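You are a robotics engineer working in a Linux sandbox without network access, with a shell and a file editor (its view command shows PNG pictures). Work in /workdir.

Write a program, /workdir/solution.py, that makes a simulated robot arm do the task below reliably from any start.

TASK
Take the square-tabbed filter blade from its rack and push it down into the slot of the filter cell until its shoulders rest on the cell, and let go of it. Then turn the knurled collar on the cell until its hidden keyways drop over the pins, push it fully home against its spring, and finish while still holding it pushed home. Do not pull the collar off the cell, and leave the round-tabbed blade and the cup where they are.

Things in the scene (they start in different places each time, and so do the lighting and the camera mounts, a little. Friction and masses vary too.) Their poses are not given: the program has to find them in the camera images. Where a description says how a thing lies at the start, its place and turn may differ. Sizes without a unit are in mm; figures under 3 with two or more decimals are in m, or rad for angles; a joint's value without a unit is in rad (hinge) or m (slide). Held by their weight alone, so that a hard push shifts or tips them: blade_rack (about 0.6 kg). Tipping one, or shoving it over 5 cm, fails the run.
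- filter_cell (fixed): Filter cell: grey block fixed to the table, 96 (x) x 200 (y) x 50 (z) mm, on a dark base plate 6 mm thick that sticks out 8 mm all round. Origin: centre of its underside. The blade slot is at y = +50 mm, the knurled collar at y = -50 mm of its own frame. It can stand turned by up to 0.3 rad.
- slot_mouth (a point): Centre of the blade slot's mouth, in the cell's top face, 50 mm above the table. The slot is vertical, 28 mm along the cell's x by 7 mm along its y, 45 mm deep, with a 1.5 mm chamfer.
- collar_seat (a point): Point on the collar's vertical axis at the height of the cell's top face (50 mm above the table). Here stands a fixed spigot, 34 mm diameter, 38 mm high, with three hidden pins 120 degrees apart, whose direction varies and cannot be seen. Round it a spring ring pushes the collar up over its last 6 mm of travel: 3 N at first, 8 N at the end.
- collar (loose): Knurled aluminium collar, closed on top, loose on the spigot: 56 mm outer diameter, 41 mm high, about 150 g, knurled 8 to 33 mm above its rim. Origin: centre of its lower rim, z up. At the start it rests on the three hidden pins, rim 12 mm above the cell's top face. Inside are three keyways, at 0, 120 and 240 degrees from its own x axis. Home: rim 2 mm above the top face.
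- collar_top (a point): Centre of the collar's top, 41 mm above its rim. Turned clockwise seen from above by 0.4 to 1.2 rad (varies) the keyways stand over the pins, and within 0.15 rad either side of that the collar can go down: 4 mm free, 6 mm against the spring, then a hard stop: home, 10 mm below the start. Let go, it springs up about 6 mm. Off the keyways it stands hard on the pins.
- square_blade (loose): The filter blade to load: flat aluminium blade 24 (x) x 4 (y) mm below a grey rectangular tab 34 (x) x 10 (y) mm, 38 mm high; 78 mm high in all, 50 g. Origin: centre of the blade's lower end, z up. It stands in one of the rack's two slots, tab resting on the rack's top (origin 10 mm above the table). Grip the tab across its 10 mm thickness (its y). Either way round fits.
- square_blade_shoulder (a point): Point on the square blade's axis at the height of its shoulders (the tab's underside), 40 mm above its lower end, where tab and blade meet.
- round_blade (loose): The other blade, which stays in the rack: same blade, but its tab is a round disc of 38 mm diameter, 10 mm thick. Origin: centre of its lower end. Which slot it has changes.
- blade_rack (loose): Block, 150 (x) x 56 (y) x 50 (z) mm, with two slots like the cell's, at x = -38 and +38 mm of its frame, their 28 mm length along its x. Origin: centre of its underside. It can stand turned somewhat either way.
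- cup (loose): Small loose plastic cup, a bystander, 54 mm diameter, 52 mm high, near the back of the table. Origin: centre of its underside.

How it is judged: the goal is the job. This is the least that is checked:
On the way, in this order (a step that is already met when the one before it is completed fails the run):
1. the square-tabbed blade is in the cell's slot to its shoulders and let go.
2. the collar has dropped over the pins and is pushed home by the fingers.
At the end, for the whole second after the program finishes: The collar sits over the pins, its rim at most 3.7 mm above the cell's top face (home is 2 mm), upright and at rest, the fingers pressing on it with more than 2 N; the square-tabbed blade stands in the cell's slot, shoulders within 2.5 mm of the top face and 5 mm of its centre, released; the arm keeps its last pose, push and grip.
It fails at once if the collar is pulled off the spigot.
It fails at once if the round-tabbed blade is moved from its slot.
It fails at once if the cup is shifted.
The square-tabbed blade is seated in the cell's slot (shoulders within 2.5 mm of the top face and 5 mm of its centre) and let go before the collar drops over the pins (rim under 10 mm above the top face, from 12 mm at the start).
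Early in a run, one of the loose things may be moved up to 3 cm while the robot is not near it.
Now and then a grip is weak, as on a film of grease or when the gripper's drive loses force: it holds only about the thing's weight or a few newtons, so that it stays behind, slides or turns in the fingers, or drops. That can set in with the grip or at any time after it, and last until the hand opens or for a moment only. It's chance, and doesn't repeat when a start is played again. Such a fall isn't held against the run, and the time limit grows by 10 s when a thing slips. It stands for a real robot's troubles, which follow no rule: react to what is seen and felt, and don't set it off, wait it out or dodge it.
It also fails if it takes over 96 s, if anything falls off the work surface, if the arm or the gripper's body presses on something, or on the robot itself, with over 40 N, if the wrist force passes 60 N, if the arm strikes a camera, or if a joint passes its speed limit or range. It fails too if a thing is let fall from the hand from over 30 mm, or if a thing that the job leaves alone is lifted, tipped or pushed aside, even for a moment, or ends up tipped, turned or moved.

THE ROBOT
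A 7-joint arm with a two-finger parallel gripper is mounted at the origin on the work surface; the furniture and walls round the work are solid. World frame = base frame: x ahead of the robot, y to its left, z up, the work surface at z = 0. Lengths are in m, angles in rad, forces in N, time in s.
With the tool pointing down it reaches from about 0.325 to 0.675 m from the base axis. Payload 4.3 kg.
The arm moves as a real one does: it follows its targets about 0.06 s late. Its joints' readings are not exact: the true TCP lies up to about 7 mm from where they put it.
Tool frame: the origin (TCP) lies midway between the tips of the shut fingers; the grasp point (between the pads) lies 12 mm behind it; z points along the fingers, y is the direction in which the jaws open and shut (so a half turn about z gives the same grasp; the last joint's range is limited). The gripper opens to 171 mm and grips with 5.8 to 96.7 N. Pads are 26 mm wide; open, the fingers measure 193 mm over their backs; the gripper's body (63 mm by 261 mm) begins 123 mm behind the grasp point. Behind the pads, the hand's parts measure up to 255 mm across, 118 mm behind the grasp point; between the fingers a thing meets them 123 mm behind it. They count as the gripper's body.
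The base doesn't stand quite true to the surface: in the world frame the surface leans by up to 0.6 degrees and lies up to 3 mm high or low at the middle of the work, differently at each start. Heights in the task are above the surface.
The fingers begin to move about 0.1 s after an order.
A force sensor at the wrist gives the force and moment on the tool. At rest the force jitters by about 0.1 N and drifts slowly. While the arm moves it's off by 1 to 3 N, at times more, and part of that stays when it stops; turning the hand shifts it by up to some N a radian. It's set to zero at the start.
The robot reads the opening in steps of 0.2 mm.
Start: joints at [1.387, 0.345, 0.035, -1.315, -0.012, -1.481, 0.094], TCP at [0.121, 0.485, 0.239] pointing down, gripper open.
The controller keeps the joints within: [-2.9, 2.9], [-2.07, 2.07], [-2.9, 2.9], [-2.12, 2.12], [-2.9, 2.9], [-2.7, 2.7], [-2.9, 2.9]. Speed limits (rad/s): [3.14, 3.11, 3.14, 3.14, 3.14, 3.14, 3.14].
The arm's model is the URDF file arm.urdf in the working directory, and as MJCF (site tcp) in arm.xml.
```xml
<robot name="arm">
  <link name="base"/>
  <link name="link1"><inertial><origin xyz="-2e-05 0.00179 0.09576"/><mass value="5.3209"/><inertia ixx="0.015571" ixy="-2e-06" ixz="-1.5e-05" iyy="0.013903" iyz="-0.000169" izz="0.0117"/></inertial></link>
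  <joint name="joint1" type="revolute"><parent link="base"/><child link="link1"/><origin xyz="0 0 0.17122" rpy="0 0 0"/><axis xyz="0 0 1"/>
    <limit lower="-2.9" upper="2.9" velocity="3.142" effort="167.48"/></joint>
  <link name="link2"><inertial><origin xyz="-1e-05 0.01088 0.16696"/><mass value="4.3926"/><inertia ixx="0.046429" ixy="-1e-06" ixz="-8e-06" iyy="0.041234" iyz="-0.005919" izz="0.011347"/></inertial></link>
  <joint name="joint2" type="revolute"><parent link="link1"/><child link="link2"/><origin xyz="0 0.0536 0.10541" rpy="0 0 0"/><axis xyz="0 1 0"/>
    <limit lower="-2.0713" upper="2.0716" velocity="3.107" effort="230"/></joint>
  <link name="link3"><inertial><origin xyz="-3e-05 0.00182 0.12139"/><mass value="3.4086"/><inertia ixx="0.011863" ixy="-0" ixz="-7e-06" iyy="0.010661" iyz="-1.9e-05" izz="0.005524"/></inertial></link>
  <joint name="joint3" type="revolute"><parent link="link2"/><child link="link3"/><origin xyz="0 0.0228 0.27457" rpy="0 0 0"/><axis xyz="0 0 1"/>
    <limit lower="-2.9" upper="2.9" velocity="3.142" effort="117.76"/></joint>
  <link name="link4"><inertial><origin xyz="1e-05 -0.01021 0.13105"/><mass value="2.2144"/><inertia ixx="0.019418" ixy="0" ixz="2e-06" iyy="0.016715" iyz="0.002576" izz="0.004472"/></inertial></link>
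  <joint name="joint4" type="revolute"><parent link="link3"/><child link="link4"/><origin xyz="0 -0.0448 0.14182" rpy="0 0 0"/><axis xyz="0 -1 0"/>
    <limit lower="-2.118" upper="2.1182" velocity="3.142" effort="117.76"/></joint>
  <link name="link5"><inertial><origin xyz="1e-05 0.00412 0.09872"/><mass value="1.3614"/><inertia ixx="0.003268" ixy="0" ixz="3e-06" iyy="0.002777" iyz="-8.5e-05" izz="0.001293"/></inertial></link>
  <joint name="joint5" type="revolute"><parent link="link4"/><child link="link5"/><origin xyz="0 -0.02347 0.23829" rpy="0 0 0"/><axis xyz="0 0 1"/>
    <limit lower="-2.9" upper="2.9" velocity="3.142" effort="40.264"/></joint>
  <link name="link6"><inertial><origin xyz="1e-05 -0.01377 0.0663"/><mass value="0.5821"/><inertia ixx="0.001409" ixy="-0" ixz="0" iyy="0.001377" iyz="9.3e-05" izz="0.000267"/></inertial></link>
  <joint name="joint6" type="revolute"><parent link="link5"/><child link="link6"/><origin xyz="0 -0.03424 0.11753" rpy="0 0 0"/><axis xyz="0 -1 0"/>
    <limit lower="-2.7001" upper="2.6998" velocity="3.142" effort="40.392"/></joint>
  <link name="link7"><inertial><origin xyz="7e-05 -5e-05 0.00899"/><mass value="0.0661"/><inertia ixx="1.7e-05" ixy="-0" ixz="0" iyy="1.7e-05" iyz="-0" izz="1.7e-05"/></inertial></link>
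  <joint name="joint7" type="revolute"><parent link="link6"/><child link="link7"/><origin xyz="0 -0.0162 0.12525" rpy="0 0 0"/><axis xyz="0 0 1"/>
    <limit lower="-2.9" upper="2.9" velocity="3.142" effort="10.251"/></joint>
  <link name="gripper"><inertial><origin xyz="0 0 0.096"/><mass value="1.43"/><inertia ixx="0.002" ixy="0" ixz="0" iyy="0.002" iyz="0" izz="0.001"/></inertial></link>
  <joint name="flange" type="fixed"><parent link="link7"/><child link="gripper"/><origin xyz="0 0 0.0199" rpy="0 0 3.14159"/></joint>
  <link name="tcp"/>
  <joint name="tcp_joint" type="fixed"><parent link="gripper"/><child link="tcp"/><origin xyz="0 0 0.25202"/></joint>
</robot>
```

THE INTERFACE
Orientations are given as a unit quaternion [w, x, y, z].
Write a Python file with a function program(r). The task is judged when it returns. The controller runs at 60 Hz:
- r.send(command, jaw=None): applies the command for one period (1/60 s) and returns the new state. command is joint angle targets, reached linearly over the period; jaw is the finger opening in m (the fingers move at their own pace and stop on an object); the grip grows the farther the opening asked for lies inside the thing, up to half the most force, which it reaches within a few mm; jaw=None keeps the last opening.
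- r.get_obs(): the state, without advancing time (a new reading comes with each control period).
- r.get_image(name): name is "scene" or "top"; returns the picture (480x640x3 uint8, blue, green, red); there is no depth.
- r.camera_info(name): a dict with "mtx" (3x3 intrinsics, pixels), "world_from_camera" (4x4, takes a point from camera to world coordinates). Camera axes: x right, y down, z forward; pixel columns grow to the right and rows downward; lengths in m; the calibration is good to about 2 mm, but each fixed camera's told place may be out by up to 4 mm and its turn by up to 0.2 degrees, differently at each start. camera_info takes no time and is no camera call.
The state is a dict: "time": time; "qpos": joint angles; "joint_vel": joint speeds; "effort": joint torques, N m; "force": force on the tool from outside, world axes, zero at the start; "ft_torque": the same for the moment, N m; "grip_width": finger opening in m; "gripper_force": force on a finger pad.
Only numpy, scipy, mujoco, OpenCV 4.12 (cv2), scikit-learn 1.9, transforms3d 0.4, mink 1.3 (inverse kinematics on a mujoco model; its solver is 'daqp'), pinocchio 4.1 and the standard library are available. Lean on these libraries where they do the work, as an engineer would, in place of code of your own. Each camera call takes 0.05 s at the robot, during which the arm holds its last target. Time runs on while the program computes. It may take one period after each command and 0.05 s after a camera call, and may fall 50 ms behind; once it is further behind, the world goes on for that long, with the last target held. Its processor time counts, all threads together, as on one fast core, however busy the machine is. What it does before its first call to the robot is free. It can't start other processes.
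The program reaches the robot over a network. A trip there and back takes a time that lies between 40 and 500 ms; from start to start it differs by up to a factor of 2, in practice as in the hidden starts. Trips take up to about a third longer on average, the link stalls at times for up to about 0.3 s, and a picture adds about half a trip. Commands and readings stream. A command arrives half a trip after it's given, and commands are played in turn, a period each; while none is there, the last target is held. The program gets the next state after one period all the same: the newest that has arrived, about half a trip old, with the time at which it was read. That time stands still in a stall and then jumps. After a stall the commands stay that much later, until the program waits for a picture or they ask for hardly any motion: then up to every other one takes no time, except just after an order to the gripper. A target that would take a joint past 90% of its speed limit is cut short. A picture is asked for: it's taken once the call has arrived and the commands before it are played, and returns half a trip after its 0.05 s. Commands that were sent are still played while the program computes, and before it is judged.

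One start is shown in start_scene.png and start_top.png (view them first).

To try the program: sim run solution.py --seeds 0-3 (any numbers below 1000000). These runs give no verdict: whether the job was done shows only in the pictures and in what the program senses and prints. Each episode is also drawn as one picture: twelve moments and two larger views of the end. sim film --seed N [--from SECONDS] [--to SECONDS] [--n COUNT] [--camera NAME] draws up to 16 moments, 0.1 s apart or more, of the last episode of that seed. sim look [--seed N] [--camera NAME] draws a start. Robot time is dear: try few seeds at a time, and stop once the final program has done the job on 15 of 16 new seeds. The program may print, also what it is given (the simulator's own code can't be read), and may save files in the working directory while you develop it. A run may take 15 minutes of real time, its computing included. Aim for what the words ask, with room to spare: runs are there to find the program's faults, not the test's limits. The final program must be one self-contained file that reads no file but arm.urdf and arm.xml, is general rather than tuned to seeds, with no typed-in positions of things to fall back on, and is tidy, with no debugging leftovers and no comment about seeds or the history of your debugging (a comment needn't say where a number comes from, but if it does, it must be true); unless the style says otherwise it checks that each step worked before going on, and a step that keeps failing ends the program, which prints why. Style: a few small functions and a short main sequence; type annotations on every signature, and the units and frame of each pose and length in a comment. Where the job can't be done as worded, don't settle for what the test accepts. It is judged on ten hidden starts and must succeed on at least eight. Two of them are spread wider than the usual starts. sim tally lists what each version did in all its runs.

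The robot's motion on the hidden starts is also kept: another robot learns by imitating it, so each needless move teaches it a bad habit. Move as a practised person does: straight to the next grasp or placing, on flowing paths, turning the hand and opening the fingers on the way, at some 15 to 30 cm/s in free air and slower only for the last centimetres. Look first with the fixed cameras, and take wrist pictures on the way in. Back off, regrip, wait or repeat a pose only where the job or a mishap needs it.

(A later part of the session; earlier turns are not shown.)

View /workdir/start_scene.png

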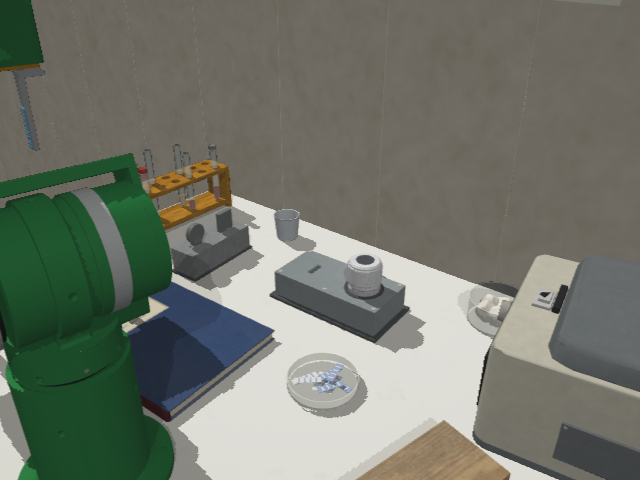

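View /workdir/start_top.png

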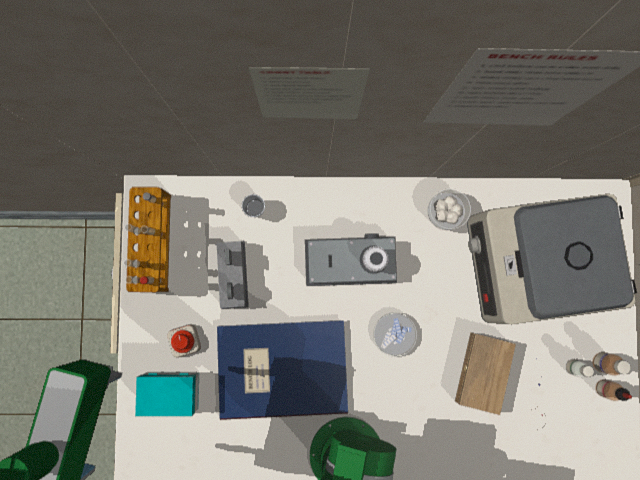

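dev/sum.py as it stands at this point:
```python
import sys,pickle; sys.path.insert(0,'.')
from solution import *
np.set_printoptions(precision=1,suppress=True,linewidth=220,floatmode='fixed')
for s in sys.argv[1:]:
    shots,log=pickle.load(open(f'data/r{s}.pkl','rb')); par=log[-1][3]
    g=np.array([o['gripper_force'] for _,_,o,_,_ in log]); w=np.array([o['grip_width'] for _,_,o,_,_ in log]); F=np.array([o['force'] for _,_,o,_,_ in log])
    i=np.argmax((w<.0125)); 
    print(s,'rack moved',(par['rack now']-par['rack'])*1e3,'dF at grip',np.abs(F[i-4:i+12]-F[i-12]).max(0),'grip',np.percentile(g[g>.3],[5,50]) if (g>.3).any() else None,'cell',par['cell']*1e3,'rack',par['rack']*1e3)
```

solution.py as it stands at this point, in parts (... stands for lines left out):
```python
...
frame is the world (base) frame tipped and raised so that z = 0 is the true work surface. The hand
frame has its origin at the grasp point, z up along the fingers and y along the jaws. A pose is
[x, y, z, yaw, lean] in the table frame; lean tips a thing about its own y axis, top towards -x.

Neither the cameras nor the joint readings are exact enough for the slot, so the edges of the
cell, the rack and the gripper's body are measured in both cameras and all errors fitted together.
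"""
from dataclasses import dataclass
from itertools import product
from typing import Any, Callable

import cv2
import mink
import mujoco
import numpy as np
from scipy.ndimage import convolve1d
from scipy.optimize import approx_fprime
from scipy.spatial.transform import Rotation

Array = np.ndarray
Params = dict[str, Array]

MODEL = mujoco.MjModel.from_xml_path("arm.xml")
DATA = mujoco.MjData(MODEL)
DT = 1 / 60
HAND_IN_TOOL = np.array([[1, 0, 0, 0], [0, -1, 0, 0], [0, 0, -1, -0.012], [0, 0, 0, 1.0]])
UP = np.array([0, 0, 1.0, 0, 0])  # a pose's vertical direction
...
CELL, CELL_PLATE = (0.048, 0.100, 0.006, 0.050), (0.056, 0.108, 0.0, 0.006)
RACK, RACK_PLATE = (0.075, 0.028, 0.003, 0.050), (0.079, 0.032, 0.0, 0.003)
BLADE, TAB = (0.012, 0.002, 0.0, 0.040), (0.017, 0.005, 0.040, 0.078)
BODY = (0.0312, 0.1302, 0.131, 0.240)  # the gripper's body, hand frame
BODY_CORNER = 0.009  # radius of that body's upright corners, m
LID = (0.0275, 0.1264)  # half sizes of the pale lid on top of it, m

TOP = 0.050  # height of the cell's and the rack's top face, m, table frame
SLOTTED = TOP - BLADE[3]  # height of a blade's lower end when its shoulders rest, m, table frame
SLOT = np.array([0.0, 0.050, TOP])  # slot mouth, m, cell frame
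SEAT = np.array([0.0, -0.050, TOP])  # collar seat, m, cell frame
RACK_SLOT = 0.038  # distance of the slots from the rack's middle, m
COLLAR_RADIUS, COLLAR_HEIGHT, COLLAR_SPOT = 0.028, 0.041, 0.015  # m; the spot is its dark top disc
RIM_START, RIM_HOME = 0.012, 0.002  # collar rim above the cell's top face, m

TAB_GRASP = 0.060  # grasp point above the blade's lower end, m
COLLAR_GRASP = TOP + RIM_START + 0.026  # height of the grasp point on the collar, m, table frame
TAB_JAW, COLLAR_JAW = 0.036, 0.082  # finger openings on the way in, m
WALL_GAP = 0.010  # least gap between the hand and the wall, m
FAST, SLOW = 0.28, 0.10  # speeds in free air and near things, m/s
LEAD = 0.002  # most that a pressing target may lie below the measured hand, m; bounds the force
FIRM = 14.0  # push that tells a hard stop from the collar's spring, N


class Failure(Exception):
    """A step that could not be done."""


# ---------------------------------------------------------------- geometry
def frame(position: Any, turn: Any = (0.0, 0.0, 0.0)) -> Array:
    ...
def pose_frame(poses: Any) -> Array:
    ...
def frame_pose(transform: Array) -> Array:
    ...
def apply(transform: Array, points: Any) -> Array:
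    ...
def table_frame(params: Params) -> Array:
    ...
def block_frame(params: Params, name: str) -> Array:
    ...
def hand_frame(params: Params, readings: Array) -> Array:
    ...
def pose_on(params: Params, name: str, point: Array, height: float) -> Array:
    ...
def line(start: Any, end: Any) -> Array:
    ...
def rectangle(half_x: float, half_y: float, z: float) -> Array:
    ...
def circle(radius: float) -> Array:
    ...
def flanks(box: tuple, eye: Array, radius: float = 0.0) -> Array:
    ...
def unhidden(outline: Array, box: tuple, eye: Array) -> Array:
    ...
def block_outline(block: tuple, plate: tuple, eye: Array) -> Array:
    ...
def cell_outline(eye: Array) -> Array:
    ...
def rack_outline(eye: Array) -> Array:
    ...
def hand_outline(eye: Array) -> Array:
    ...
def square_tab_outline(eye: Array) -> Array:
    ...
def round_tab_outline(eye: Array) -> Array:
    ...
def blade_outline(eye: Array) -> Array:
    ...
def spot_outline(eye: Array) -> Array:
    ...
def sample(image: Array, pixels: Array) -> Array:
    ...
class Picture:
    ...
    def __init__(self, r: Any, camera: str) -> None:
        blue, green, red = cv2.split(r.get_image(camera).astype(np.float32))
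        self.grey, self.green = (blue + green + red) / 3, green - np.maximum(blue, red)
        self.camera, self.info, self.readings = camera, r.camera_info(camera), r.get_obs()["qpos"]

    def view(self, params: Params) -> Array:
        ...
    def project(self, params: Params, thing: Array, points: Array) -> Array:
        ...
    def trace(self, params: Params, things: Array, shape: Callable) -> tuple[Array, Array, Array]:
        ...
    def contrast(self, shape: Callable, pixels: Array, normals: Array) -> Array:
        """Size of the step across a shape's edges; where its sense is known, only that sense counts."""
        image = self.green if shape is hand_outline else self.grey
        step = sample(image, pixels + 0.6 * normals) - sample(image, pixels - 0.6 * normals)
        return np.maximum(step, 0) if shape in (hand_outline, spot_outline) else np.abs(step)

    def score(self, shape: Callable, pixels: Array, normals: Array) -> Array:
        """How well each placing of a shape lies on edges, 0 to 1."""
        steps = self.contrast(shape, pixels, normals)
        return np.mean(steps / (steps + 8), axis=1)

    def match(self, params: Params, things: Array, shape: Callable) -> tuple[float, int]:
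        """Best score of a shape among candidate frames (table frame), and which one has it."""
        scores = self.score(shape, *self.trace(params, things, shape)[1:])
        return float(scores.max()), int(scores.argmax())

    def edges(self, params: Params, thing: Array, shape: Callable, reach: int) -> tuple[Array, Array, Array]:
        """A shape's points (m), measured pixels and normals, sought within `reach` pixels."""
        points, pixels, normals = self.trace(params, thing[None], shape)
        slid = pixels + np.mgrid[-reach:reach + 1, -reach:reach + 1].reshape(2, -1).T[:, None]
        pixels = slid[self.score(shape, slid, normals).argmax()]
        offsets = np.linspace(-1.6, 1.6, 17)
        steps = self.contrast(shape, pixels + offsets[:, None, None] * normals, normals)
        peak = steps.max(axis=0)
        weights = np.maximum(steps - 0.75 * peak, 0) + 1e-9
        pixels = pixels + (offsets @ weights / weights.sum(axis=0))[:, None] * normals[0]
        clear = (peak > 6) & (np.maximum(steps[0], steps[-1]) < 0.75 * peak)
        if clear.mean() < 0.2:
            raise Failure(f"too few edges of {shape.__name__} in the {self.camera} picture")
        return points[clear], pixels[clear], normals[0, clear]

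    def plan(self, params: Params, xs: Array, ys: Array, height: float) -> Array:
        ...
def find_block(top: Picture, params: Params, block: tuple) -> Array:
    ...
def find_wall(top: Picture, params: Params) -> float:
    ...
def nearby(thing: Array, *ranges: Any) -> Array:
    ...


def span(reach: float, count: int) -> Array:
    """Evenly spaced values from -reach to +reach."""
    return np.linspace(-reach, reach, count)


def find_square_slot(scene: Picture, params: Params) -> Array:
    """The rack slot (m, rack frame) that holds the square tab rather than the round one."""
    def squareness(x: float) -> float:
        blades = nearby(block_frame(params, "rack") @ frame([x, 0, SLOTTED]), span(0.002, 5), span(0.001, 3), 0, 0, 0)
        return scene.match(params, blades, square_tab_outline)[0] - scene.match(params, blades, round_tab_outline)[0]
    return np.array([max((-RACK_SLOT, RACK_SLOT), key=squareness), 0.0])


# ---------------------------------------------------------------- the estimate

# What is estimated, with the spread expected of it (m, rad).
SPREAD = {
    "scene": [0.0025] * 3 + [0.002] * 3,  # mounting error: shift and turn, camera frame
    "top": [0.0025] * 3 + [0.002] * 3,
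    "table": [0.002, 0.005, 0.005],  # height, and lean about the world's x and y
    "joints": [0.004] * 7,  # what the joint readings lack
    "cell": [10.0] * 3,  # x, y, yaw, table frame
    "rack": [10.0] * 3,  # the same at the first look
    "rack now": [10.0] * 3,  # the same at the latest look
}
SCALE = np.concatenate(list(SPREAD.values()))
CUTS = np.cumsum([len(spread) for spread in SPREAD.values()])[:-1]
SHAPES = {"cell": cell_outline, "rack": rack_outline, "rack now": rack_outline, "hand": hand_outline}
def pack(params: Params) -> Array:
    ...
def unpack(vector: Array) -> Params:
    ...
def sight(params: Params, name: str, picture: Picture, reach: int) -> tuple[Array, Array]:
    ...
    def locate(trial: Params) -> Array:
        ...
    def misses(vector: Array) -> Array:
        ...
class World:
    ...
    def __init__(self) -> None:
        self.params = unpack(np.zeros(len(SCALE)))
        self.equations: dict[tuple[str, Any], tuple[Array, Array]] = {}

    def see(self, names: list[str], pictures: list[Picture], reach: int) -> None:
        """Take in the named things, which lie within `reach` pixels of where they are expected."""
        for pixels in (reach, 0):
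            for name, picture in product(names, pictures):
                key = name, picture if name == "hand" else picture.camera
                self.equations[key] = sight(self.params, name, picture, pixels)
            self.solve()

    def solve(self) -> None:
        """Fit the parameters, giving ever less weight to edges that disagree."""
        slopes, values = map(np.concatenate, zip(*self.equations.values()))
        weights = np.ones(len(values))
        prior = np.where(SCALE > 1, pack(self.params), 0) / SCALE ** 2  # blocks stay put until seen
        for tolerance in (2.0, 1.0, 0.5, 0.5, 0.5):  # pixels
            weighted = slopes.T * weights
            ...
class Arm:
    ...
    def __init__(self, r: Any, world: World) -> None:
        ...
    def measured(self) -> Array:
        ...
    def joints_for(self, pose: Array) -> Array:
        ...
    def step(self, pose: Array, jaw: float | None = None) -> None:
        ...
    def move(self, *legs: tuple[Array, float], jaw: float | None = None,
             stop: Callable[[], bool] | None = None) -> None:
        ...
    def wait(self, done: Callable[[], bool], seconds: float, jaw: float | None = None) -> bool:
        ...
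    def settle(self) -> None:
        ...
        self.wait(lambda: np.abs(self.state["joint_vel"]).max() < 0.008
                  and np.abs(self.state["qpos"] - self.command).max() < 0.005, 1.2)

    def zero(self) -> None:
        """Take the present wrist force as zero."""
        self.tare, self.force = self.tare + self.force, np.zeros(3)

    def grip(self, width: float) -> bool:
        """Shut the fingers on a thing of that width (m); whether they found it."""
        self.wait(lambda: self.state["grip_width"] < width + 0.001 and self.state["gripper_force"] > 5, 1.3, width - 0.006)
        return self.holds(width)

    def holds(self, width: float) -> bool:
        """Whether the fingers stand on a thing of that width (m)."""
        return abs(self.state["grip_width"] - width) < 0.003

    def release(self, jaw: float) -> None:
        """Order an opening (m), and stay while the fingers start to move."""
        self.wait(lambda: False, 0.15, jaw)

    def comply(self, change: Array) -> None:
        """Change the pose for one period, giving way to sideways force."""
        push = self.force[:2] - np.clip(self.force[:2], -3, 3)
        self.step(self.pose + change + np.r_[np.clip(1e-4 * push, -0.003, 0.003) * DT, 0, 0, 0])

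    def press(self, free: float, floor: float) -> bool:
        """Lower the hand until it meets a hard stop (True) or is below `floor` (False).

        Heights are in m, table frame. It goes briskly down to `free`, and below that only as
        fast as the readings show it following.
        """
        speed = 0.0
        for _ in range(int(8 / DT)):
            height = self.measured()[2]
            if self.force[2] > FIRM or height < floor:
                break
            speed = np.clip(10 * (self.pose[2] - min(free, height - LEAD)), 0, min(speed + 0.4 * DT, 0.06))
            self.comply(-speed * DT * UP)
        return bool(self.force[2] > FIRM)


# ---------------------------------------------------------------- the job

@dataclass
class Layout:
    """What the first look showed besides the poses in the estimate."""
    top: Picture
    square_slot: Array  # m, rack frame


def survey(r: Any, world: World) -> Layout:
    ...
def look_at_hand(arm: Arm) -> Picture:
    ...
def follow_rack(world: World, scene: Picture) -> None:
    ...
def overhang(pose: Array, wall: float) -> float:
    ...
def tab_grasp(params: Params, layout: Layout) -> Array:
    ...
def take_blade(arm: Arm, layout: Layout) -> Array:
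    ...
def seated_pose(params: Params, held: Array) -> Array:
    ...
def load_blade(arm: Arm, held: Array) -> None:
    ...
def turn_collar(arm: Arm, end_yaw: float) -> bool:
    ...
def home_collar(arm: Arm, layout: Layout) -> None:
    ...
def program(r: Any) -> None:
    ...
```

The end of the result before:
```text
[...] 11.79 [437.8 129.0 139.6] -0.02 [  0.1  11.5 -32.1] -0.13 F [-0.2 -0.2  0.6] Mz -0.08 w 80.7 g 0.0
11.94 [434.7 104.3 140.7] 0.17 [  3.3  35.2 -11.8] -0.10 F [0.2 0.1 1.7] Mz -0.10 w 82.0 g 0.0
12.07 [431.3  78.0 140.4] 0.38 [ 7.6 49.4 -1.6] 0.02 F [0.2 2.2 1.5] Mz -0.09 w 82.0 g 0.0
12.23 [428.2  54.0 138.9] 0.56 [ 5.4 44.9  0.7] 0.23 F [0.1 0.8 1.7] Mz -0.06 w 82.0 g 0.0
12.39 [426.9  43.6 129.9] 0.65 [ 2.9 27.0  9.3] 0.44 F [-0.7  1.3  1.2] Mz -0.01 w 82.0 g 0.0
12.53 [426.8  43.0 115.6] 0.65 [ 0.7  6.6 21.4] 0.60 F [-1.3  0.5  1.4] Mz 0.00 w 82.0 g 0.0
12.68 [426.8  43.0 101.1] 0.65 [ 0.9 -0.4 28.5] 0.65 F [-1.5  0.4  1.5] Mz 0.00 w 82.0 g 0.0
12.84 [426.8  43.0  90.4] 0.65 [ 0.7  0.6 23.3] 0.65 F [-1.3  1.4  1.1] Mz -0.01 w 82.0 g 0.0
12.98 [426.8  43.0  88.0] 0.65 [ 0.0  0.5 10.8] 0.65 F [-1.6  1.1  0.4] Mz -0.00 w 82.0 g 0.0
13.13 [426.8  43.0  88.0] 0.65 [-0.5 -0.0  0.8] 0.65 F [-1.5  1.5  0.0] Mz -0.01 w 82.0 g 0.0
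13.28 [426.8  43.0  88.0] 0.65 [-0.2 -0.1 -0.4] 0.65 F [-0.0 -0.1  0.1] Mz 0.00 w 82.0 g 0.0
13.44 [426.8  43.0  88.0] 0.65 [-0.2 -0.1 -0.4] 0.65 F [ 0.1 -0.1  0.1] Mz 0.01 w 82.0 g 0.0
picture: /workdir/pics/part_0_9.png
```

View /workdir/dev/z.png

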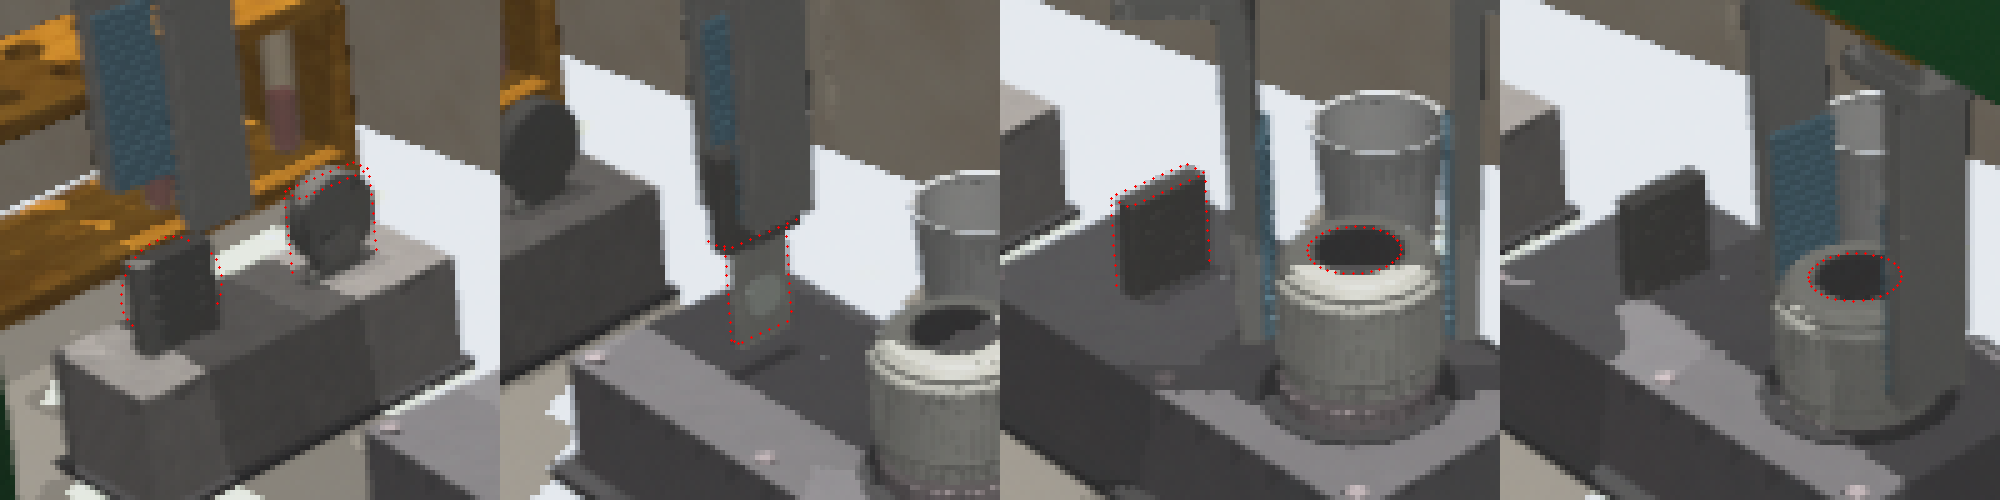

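```bash
cd /workdir; cp solution.py dev/v0.py; python - <<'E'
s=open('solution.py').read()
def rep(a,b):
    global s
    assert s.count(a)==1,a
    s=s.replace(a,b)
rep('from dataclasses import dataclass\n','')
rep('from scipy.ndimage import convolve1d\n','')
rep('''        blue, green, red = cv2.split(r.get_image(camera).astype(np.float32))
        self.grey, self.green = (blue + green + red) / 3, green - np.maximum(blue, red)
''','''        self.colour = r.get_image(camera).astype(np.float32)
        blue, green, red = cv2.split(self.colour)
        self.grey, self.green = (blue + green + red) / 3, green - np.maximum(blue, red)
        self.colour[self.green > 18] = np.nan  # the green robot's edges are not a thing's edges
''')
rep('''        image = self.green if shape is hand_outline else self.grey
        step = sample(image, pixels + 0.6 * normals) - sample(image, pixels - 0.6 * normals)
        return np.maximum(step, 0) if shape in (hand_outline, spot_outline) else np.abs(step)
''','''        image = {hand_outline: self.green, spot_outline: self.grey}.get(shape, self.colour)
        step = sample(image, pixels + 0.6 * normals) - sample(image, pixels - 0.6 * normals)
        return np.fmax(np.sqrt(np.mean(step ** 2, axis=2)) if image is self.colour else step, 0)
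''')
rep('''    def match(self, params: Params, things: Array, shape: Callable) -> tuple[float, int]:
        """Best score of a shape among candidate frames (table frame), and which one has it."""
        scores = self.score(shape, *self.trace(params, things, shape)[1:])
        return float(scores.max()), int(scores.argmax())
''','''    def match(self, params: Params, things: Array, shape: Callable) -> Array:
        """Score of a shape in each of the candidate frames (table frame)."""
        return self.score(shape, *self.trace(params, things, shape)[1:])
''')
rep('''        if clear.mean() < 0.2:
            raise Failure(f"too few edges of {shape.__name__} in the {self.camera} picture")
''','')
i=s.index('def find_square_slot'); j=s.index('# ---------------------------------------------------------------- the estimate')
s=s[:i]+'''def tab_score(scene: Picture, params: Params, name: str, slot: Array, shape: Callable) -> float:
    """How well a tab of that shape shows seated in a slot (m, block frame) of a block, 0 to 1."""
    blade = pose_frame(pose_on(params, name, slot, SLOTTED))
    return float(scene.match(params, nearby(blade, span(0.003, 7), span(0.002, 5), 0, 0, 0), shape).max())


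def find_square_slot(scene: Picture, params: Params) -> Array:
    """The rack slot (m, rack frame) that holds the square tab rather than the round one."""
    return max(RACK_SLOTS, key=lambda slot: tab_score(scene, params, "rack", slot, square_tab_outline)
               - tab_score(scene, params, "rack", slot, round_tab_outline))


def find_held_blade(scene: Picture, params: Params, held: Array) -> Array:
    """The blade's frame in the hand frame: `held`, unless the picture shows it has slid or turned."""
    slips = nearby(np.eye(4), span(0.006, 7), 0, np.arange(-0.030, 0.0061, 0.001), 0, span(0.3, 13)) @ held
    scores = scene.match(params, hand_frame(params, scene.readings) @ slips, blade_outline)
    scores -= np.abs(slips - held)[:, [0, 2, 0], [3, 3, 2]] @ [20.0, 3.0, 0.5]  # per m across, m down, rad
    return slips[scores.argmax()]


def find_rim(scene: Picture, params: Params) -> float:
    """Height (m) of the collar's rim above the cell's top face."""
    seat = pose_frame(pose_on(params, "cell", SEAT, TOP))
    collars = nearby(seat, 0, 0, np.arange(-0.002, 0.016, 0.00025), 0, 0)
    return float(collars[scene.match(params, collars, spot_outline).argmax(), 2, 3] - TOP)


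'''+s[j:]
rep('RACK_SLOT = 0.038  # distance of the slots from the rack\'s middle, m','RACK_SLOTS = np.array([[-0.038, 0.0, TOP], [0.038, 0.0, TOP]])  # slot mouths, m, rack frame')
rep('''        self.equations: dict[tuple[str, Any], tuple[Array, Array]] = {}

    def see(self, names: list[str], pictures: list[Picture], reach: int) -> None:
        """Take in the named things, which lie within `reach` pixels of where they are expected."""
        for pixels in (reach, 0):
            for name, picture in product(names, pictures):
                key = name, picture if name == "hand" else picture.camera
                self.equations[key] = sight(self.params, name, picture, pixels)
            self.solve()
''','''        self.equations: dict[tuple[str, Any], tuple[Array, Array]] = {}
        self.wall = np.inf  # x of the wall, m, table frame
        self.square_slot = np.zeros(3)  # where the square-tabbed blade starts, m, rack frame

    def see(self, names: list[str], pictures: list[Picture], reach: int) -> list[int]:
        """Take in things that lie within `reach` pixels of where they are expected.

        Returns how many edge points agree with the new estimate, for each thing in each picture.
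        A block's new sighting replaces its old one; every sighting of the hand is kept.
        """
        for pixels in (reach, 0):
            new = {(name, picture if name == "hand" else picture.camera): sight(self.params, name, picture, pixels)
                   for name, picture in product(names, pictures)}
            self.equations.update(new)
            self.solve()
        return [int(np.sum(np.abs(slopes @ pack(self.params) - values) < 0.7)) for slopes, values in new.values()]
''')
rep('WALL_GAP = 0.010','WALL_GAP = 0.013')
rep('''FIRM = 14.0  # push that tells a hard stop from the collar's spring, N
''','''TOUCH, FIRM = 7.0, 14.0  # pushes that tell a hard stop: under the blade, and beyond the spring, N
ENOUGH_EDGES = 30  # fewest agreeing edge points that make a sighting
TAB_SEEN = 0.45  # least score of a tab that is there
''')
i=s.index('    def grip(self'); j=s.index('    def comply')
s=s[:i]+'''    def grip(self, width: float) -> bool:
        """Shut the fingers on a thing of that width (m), zeroing the force before they touch it."""
        for _ in range(int(1.5 / DT)):
            self.step(self.pose, width - 0.006)
            if self.holds() and abs(self.state["grip_width"] - width) < 0.002:
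                return True
            self.zero()
        return False

    def holds(self) -> bool:
        """Whether anything is between the pads."""
        return self.state["gripper_force"] > 0.3

    def release(self, jaw: float) -> None:
        """Order an opening (m), and stay while the fingers start to move."""
        self.wait(lambda: False, 0.15, jaw)

'''+s[j:]
rep('def press(self, free: float, floor: float) -> bool:\n        """Lower the hand until it meets a hard stop (True) or is below `floor` (False).','def press(self, force: float, floor: float, free: float = np.inf) -> bool:\n        """Lower the hand until it pushes with `force` (N; True) or is below `floor` (False).')
rep('''            if self.force[2] > FIRM or height < floor:''','''            if self.force[2] > force or height < floor:''')
rep('return bool(self.force[2] > FIRM)','return bool(self.force[2] > force)')
i=s.index('@dataclass\nclass Layout')
s=s[:i]+'''def survey(r: Any) -> World:
    """Find the cell, the rack, the square-tabbed blade and the wall."""
    for _ in range(3):
        world, top, scene = World(), Picture(r, "top"), Picture(r, "scene")
        world.params.update(cell=find_block(top, world.params, CELL), rack=find_block(top, world.params, RACK))
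        world.see(["cell", "rack"], [top], 4)
        if min(world.see(["cell", "rack"], [scene, top], 10)) >= ENOUGH_EDGES:
            world.params["rack now"] = world.params["rack"]
            world.wall, world.square_slot = find_wall(top, world.params), find_square_slot(scene, world.params)
            return world
    raise Failure("the cell and the rack could not be found in both pictures")


def look_at_hand(arm: Arm) -> tuple[Picture, Picture]:
    """Measure where the hand truly is; returns the top and the scene picture."""
    for _ in range(2):
        arm.settle()
        top, scene = Picture(arm.r, "top"), Picture(arm.r, "scene")
        if min(arm.world.see(["hand"], [top, scene], 10)) >= ENOUGH_EDGES:
            return top, scene
    raise Failure("the hand could not be found in both pictures")


def follow_rack(world: World, pictures: list[Picture]) -> None:
    """Find the rack afresh, as it may have been moved."""
    racks = nearby(block_frame(world.params, "rack now"), span(0.036, 25), span(0.036, 25), 0, span(0.2, 5), 0)
    scores = sum(picture.match(world.params, racks, lambda eye: rack_outline(eye)[::4]) for picture in pictures)
    world.params["rack now"] = frame_pose(racks[np.argmax(scores)])[[0, 1, 3]]
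    if sum(world.see(["rack now"], pictures, 2)) < 2 * ENOUGH_EDGES:
        raise Failure("the rack could not be found again")


def overhang(pose: Array, wall: float) -> float:
    """How far (m) an upright hand at a pose would reach into the gap kept to the wall at x = `wall`."""
    body, wrist = BODY[0] * np.cos(pose[3]) + BODY[1] * abs(np.sin(pose[3])), 0.045
    return pose[0] + max(body, wrist) + WALL_GAP - wall


def tab_grasp(world: World) -> Array:
    """Hand pose on the tab in the rack, leaning as much as the wall asks for here and at the cell."""
    grasp = pose_on(world.params, "rack now", world.square_slot, SLOTTED + TAB_GRASP)
    excess = max(overhang(pose, world.wall) for pose in (grasp, pose_on(world.params, "cell", SLOT, TOP)))
    grasp[4] = np.arctan2(max(excess, 0.0), 0.11)
    return grasp


def seated_pose(params: Params, held: Array) -> Array:
    """Hand pose that seats the blade, whose frame in the hand frame is `held`, in the cell's slot."""
    return frame_pose(pose_frame(pose_on(params, "cell", SLOT, SLOTTED)) @ np.linalg.inv(held))


def fetch_blade(arm: Arm) -> Array:
    """Take the blade from the rack to above the slot; returns its frame in the hand frame."""
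    world = arm.world
    for attempt in range(3):
        grasp = tab_grasp(world)
        arm.move((grasp + 0.10 * UP, FAST), (grasp + 0.05 * UP, FAST / 2), jaw=TAB_JAW)
        top, scene = look_at_hand(arm)
        follow_rack(world, [top, scene])
        if attempt and tab_score(scene, world.params, "rack now", world.square_slot, square_tab_outline) < TAB_SEEN:
            raise Failure("the blade has fallen over, and a lying blade cannot be stood up")
        grasp = tab_grasp(world)
        arm.move((grasp + 0.04 * UP, SLOW), (grasp, SLOW))
        if arm.grip(2 * TAB[1]):
            blade = pose_frame(pose_on(world.params, "rack now", world.square_slot, SLOTTED))
            held = np.linalg.solve(pose_frame(grasp + (arm.measured() - grasp) * UP), blade)
            seated = seated_pose(world.params, held)
            arm.move((grasp + 0.092 * UP, 0.16), (seated + 0.088 * UP, FAST), (seated + 0.075 * UP, SLOW),
                     stop=lambda: not arm.holds())
            if arm.holds():
                return held
        print("The blade is not in the hand; going back to the rack.")
        arm.release(TAB_JAW)
    raise Failure("the blade would not stay in the fingers")


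def insert_blade(arm: Arm, held: Array) -> bool:
    """Push the blade down into the slot and let go; whether its shoulders were felt to land."""
    for aside in (0.0, 0.0, 0.002, -0.002):  # across the slot, m
        _, scene = look_at_hand(arm)
        if not arm.holds():
            return False
        held = find_held_blade(scene, arm.world.params, held)
        seated = seated_pose(arm.world.params, held @ frame([0, aside, 0]))
        mouth = seated + BLADE[3] * UP
        arm.zero()
        arm.move((mouth + 0.012 * UP, SLOW), (mouth + 0.002 * UP, SLOW / 2))
        if not arm.press(TOUCH, mouth[2] - 0.003, mouth[2]):
            arm.step(arm.pose, 2 * TAB[1] - 0.001)  # a light grip lets the tab slide if it lands early
            landed = arm.press(TOUCH, seated[2] - 0.003, seated[2] + 0.001)
            landed = landed and abs(arm.measured()[2] - seated[2]) < 0.002
            arm.release(COLLAR_JAW)
            return landed
        print("The blade missed the slot; looking again.")
        arm.move((mouth + 0.015 * UP, SLOW))
    raise Failure("the blade would not enter the slot")


def collar_grasp(world: World) -> Array:
    """Hand pose on the collar, wound anticlockwise as far as the turn needs and the wall allows."""
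    grasp = pose_on(world.params, "cell", SEAT, COLLAR_GRASP)
    grasp[3] = 0.65
    while overhang(grasp, world.wall) > 0 and grasp[3] > 0.15:
        grasp[3] -= 0.01
    return grasp


def reach_collar(arm: Arm, blade_landed: bool) -> None:
    """Go from the blade to the collar, checking by eye on a blade that was not felt to land."""
    grasp = collar_grasp(arm.world)
    clear = arm.pose + max(0.0, grasp[2] + 0.052 - arm.pose[2]) * UP
    arm.move((clear, 0.16), (grasp + 0.052 * UP, 0.2), (grasp, SLOW), jaw=COLLAR_JAW)
    if not blade_landed:
        if tab_score(Picture(arm.r, "scene"), arm.world.params, "cell", SLOT, square_tab_outline) < TAB_SEEN:
            raise Failure("the blade was lost and does not stand in the slot")


def turn_collar(arm: Arm, end_yaw: float) -> bool:
    """Turn clockwise, at most to `end_yaw` (rad), while pressing; whether the collar gave way.

    The target leads the measured turn by less than the keyways' width, so they cannot be overrun.
    """
    height, speed = arm.measured()[2], 0.0
    for _ in range(int(7 / DT)):
        now = arm.measured()
        if arm.force[2] < FIRM / 2 or now[2] < height - 0.0015:
            return True
        if now[3] < end_yaw + 0.02:
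            break
        speed = np.clip(12 * (arm.pose[3] - max(end_yaw, now[3] - 0.2)), 0, min(speed + 3 * DT, 0.6))
        arm.comply(np.array([0, 0, 0, -speed * DT, 0]))
    return False


def is_home(arm: Arm) -> bool:
    """Whether the collar shows at its home height and is still being pushed."""
    rim = find_rim(Picture(arm.r, "scene"), arm.world.params)
    arm.wait(lambda: False, 0.1)
    return rim < RIM_HOME + 0.0015 and arm.force[2] > FIRM - 3


def home_collar(arm: Arm) -> None:
    """Turn the collar until it drops and push it home, taking a fresh grip when one gives out."""
    grasp = collar_grasp(arm.world)
    floor = COLLAR_GRASP - (RIM_START - RIM_HOME) - 0.003
    for _ in range(7):
        if not arm.grip(2 * COLLAR_RADIUS):
            raise Failure("the fingers did not find the collar")
        while arm.press(FIRM, floor):
            if arm.measured()[2] < COLLAR_GRASP - 0.004 and is_home(arm):
                return
            if not turn_collar(arm, -grasp[3]):
                break
        print("The grip slid or the turn ran out; taking a fresh grip on the collar.")
        arm.release(2 * COLLAR_RADIUS + 0.012)
        arm.move((grasp, SLOW))
    raise Failure("the collar would not go home")


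def program(r: Any) -> None:
    """Do the job, or print why it could not be done."""
    try:
        arm = Arm(r, survey(r))
        held = fetch_blade(arm)
        landed = insert_blade(arm, held)
        reach_collar(arm, landed)
        home_collar(arm)
        print("Done: the blade is seated and the collar is held home.")
    except Failure as failure:
        print(f"Stopped: {failure}.")
'''
open('solution.py','w').write(s)
E
sed -i 's/params=dict(arms\[0\].world.params)/params=dict(arms[0].world.params) if arms else None/' dev/wrap.txt
cat > dev/o2.py <<'E'
import sys,pickle,time,copy; sys.path.insert(0,'.')
from solution import *
np.set_printoptions(precision=2,suppress=True,linewidth=220)
class R:
    def __init__(s,shots): s.s=list(shots)
    def get_image(s,n): s.d=s.s.pop(0); assert s.d['cam']==n; return s.d['im']
    def camera_info(s,n): return s.d['info']
    def get_obs(s): return s.d['obs']
pic=lambda sh:Picture(R([sh]),sh['cam'])
if __name__=='__main__':
 for s in range(15):
    shots,log=pickle.load(open(f'data/r{s}.pkl','rb')); P=[pic(x) for x in shots]
    t=time.process_time(); w=survey(R(shots[:2])); t1=time.process_time(); p=w.params
    sq=[tab_score(P[1],p,'rack',x,square_tab_outline)-tab_score(P[1],p,'rack',x,round_tab_outline) for x in RACK_SLOTS]
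    n=w.see(['hand'],P[2:4],10); t2=time.process_time(); w0=copy.deepcopy(w); follow_rack(w,P[2:4]); t3=time.process_time(); d=(w.params['rack now']-w.params['rack'])*1e3
    n+=w.see(['rack now'],P[2:4],0); err=[]
    rng=np.random.default_rng(s)
    for k in range(4):
        v=copy.deepcopy(w0); a=rng.uniform(0,7); v.params['rack now']=v.params['rack now']+[.03*np.cos(a),.03*np.sin(a),rng.uniform(-.2,.2)]
        follow_rack(v,P[2:4]); err.append(np.abs((v.params['rack now']-w.params['rack now'])*[1e3,1e3,100]).max())
    q=shots[5]['obs']['qpos']; rel=lambda w:(np.linalg.inv(block_frame(w.params,'cell'))@hand_frame(w.params,q)@[0,0,-.06,1])[:3]*1e3
    a=rel(w); v=copy.deepcopy(w); v.see(['hand'],P[5:6],10); b=rel(v); n+=w.see(['hand'],P[4:6],10); c=rel(w); p=w.params
    held=pose_frame([0,0,0,0,-log[shots[5]['i']][0][4]])@frame([0,0,-.0593]); t4=time.process_time(); h=find_held_blade(P[5],p,held); t5=time.process_time()
    print(s,np.array([t1-t,t2-t1,t3-t2,t5-t4]),'sq',np.array(sq),n,'rack',d,round(max(err),1),'1look',a-c,'scene',b-c)
    ts=lambda i,n,x:round(tab_score(P[i],p,n,x,square_tab_outline),2)
    print('     slip',(frame_pose(h)-frame_pose(held))[[0,2,4]]*1e3,'rack there/gone',ts(3,'rack now',w.square_slot),ts(5,'rack now',w.square_slot),'cell there/gone',ts(6,'cell',SLOT) if len(P)>6 else None,ts(3,'cell',SLOT),'rim',[round(find_rim(x,p)*1e3,2) for x in (P[1],*P[6:])])
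E
OMP_NUM_THREADS=1 python dev/o2.py
```

```text
0 [0.54 0.09 0.15 0.04] sq [ 0.13 -0.19] [125, 254, 80, 110, 109, 262] rack [ 0.15  0.35 -7.98] 0.3 1look [0.43 1.04 0.76] scene [ 0.04  0.06 -0.05]
     slip [0. 1. 0.] rack there/gone 0.59 0.39 cell there/gone 0.58 0.33 rim [12.5, 12.75, 2.5]
1 [0.6  0.11 0.18 0.05] sq [-0.27  0.07] [102, 259, 63, 118, 68, 268] rack [-0.32  0.05  1.69] 0.1 1look [0.2  1.35 0.68] scene [-0.02 -0.12  0.06]
     slip [0. 0. 0.] rack there/gone 0.65 0.12 cell there/gone 0.55 0.21 rim [12.25, 12.5, 2.5]
2 [0.46 0.09 0.15 0.04] sq [-0.17  0.06] [97, 265, 95, 118, 86, 266] rack [-0.25 -0.02  2.52] 0.1 1look [0.13 1.98 0.22] scene [ 0.31  0.58 -0.36]
     slip [0. 1. 0.] rack there/gone 0.58 0.33 cell there/gone 0.76 0.29 rim [12.25, 12.0, 2.5]
3 [0.62 0.12 0.18 0.04] sq [ 0.02 -0.12] [84, 264, 72, 130, 71, 268] rack [-0.04  0.11 -2.16] 0.0 1look [-0.16  0.56  0.05] scene [ 0.04 -0.02  0.01]
     slip [0. 0. 0.] rack there/gone 0.61 0.33 cell there/gone 0.59 0.2 rim [12.0, 12.25, 2.0]
4 [0.63 0.13 0.21 0.06] sq [-0.17  0.1 ] [125, 259, 66, 132, 102, 264] rack [0.17 0.14 1.99] 0.3 1look [-0.22  1.5   0.66] scene [ 0.06 -0.19  0.  ]
     slip [0. 1. 0.] rack there/gone 0.61 0.13 cell there/gone 0.84 0.29 rim [12.75, 12.75, 3.0]
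5 [0.59 0.12 0.19 0.05] sq [ 0.09 -0.16] [113, 260, 92, 156, 109, 262] rack [ 0.01  0.18 -3.42] 0.1 1look [0.01 0.81 0.05] scene [ 0.1   0.23 -0.13]
     slip [ 0. -3.  0.] rack there/gone 0.74 0.59 cell there/gone 0.79 0.27 rim [12.0, 12.0, 2.0]
6 [0.66 0.12 0.2  0.06] sq [ 0.04 -0.2 ] [111, 261, 73, 154, 79, 266] rack [ 0.11  0.2  -2.64] 0.0 1look [-0.57  1.18  0.02] scene [ 0.23  0.1  -0.09]
     slip [0. 0. 0.] rack there/gone 0.77 0.28 cell there/gone 0.73 0.22 rim [12.25, 12.75, 3.0]
7 [0.59 0.11 0.14 0.04] sq [ 0.05 -0.21] [117, 256, 76, 113, 99, 263] rack [ 0.05  0.18 -3.74] 0.1 1look [0.39 1.01 0.39] scene [ 0.06  0.05 -0.03]
     slip [0. 2. 0.] rack there/gone 0.68 0.07 cell there/gone 0.7 0.26 rim [12.25, 12.75, 2.75]
8 [0.44 0.08 0.13 0.04] sq [-0.16  0.09] [86, 266, 72, 139, 78, 267] rack [0.21 0.23 1.71] 0.1 1look [0.24 0.67 0.02] scene [ 0.17  0.08 -0.09]
     slip [0. 0. 0.] rack there/gone 0.54 0.13 cell there/gone 0.8 0.27 rim [12.0, 12.25, 2.75]
9 [0.43 0.08 0.13 0.04] sq [-0.25  0.06] [108, 259, 63, 149, 82, 270] rack [-0.    0.48 -0.14] 0.1 1look [0.87 0.98 0.67] scene [ 0.01 -0.14  0.07]
     slip [0. 0. 0.] rack there/gone 0.79 0.19 cell there/gone None 0.18 rim [12.25]
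10 [0.42 0.08 0.12 0.06] sq [ 0.08 -0.1 ] [103, 253, 77, 127, 67, 266] rack [ 0.04  0.04 -0.45] 0.0 1look [0.06 1.67 0.67] scene [-0.29  0.02  0.08]
     slip [0. 0. 0.] rack there/gone 0.58 0.37 cell there/gone 0.46 0.25 rim [12.25, 12.5, 3.0]
11 [0.61 0.09 0.15 0.05] sq [ 0.06 -0.24] [94, 260, 76, 119, 84, 269] rack [-0.05  0.    1.38] 0.2 1look [-1.4   2.46 -0.09] scene [ 0.32  0.5  -0.42]
     slip [0. 0. 0.] rack there/gone 0.69 0.3 cell there/gone 0.82 0.32 rim [12.0, 12.25, 2.5]
12 [0.5  0.09 0.15 0.06] sq [ 0.07 -0.25] [127, 259, 98, 160, 95, 264] rack [ 0.32  0.03 -1.05] 0.1 1look [0.46 0.96 0.08] scene [ 0.16  0.39 -0.17]
     slip [0. 1. 0.] rack there/gone 0.69 0.16 cell there/gone 0.63 0.34 rim [12.25, 12.25, 2.75]
13 [0.62 0.12 0.19 0.05] sq [-0.2   0.11] [126, 254, 66, 126, 81, 264] rack [0.09 0.18 1.15] 0.1 1look [0.6  1.48 0.21] scene [ 0.35  0.3  -0.2 ]
     slip [0. 1. 0.] rack there/gone 0.67 0.37 cell there/gone 0.65 0.22 rim [12.25, 12.0, 2.75]
14 [0.61 0.12 0.19 0.06] sq [-0.25  0.04] [93, 246, 98, 141, 85, 261] rack [0.16 0.01 0.91] 0.0 1look [0.36 1.51 0.51] scene [ 0.19  0.05 -0.05]
     slip [0. 0. 0.] rack there/gone 0.63 0.22 cell there/gone 0.39 0.27 rim [12.25, 12.25, 2.0]
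```

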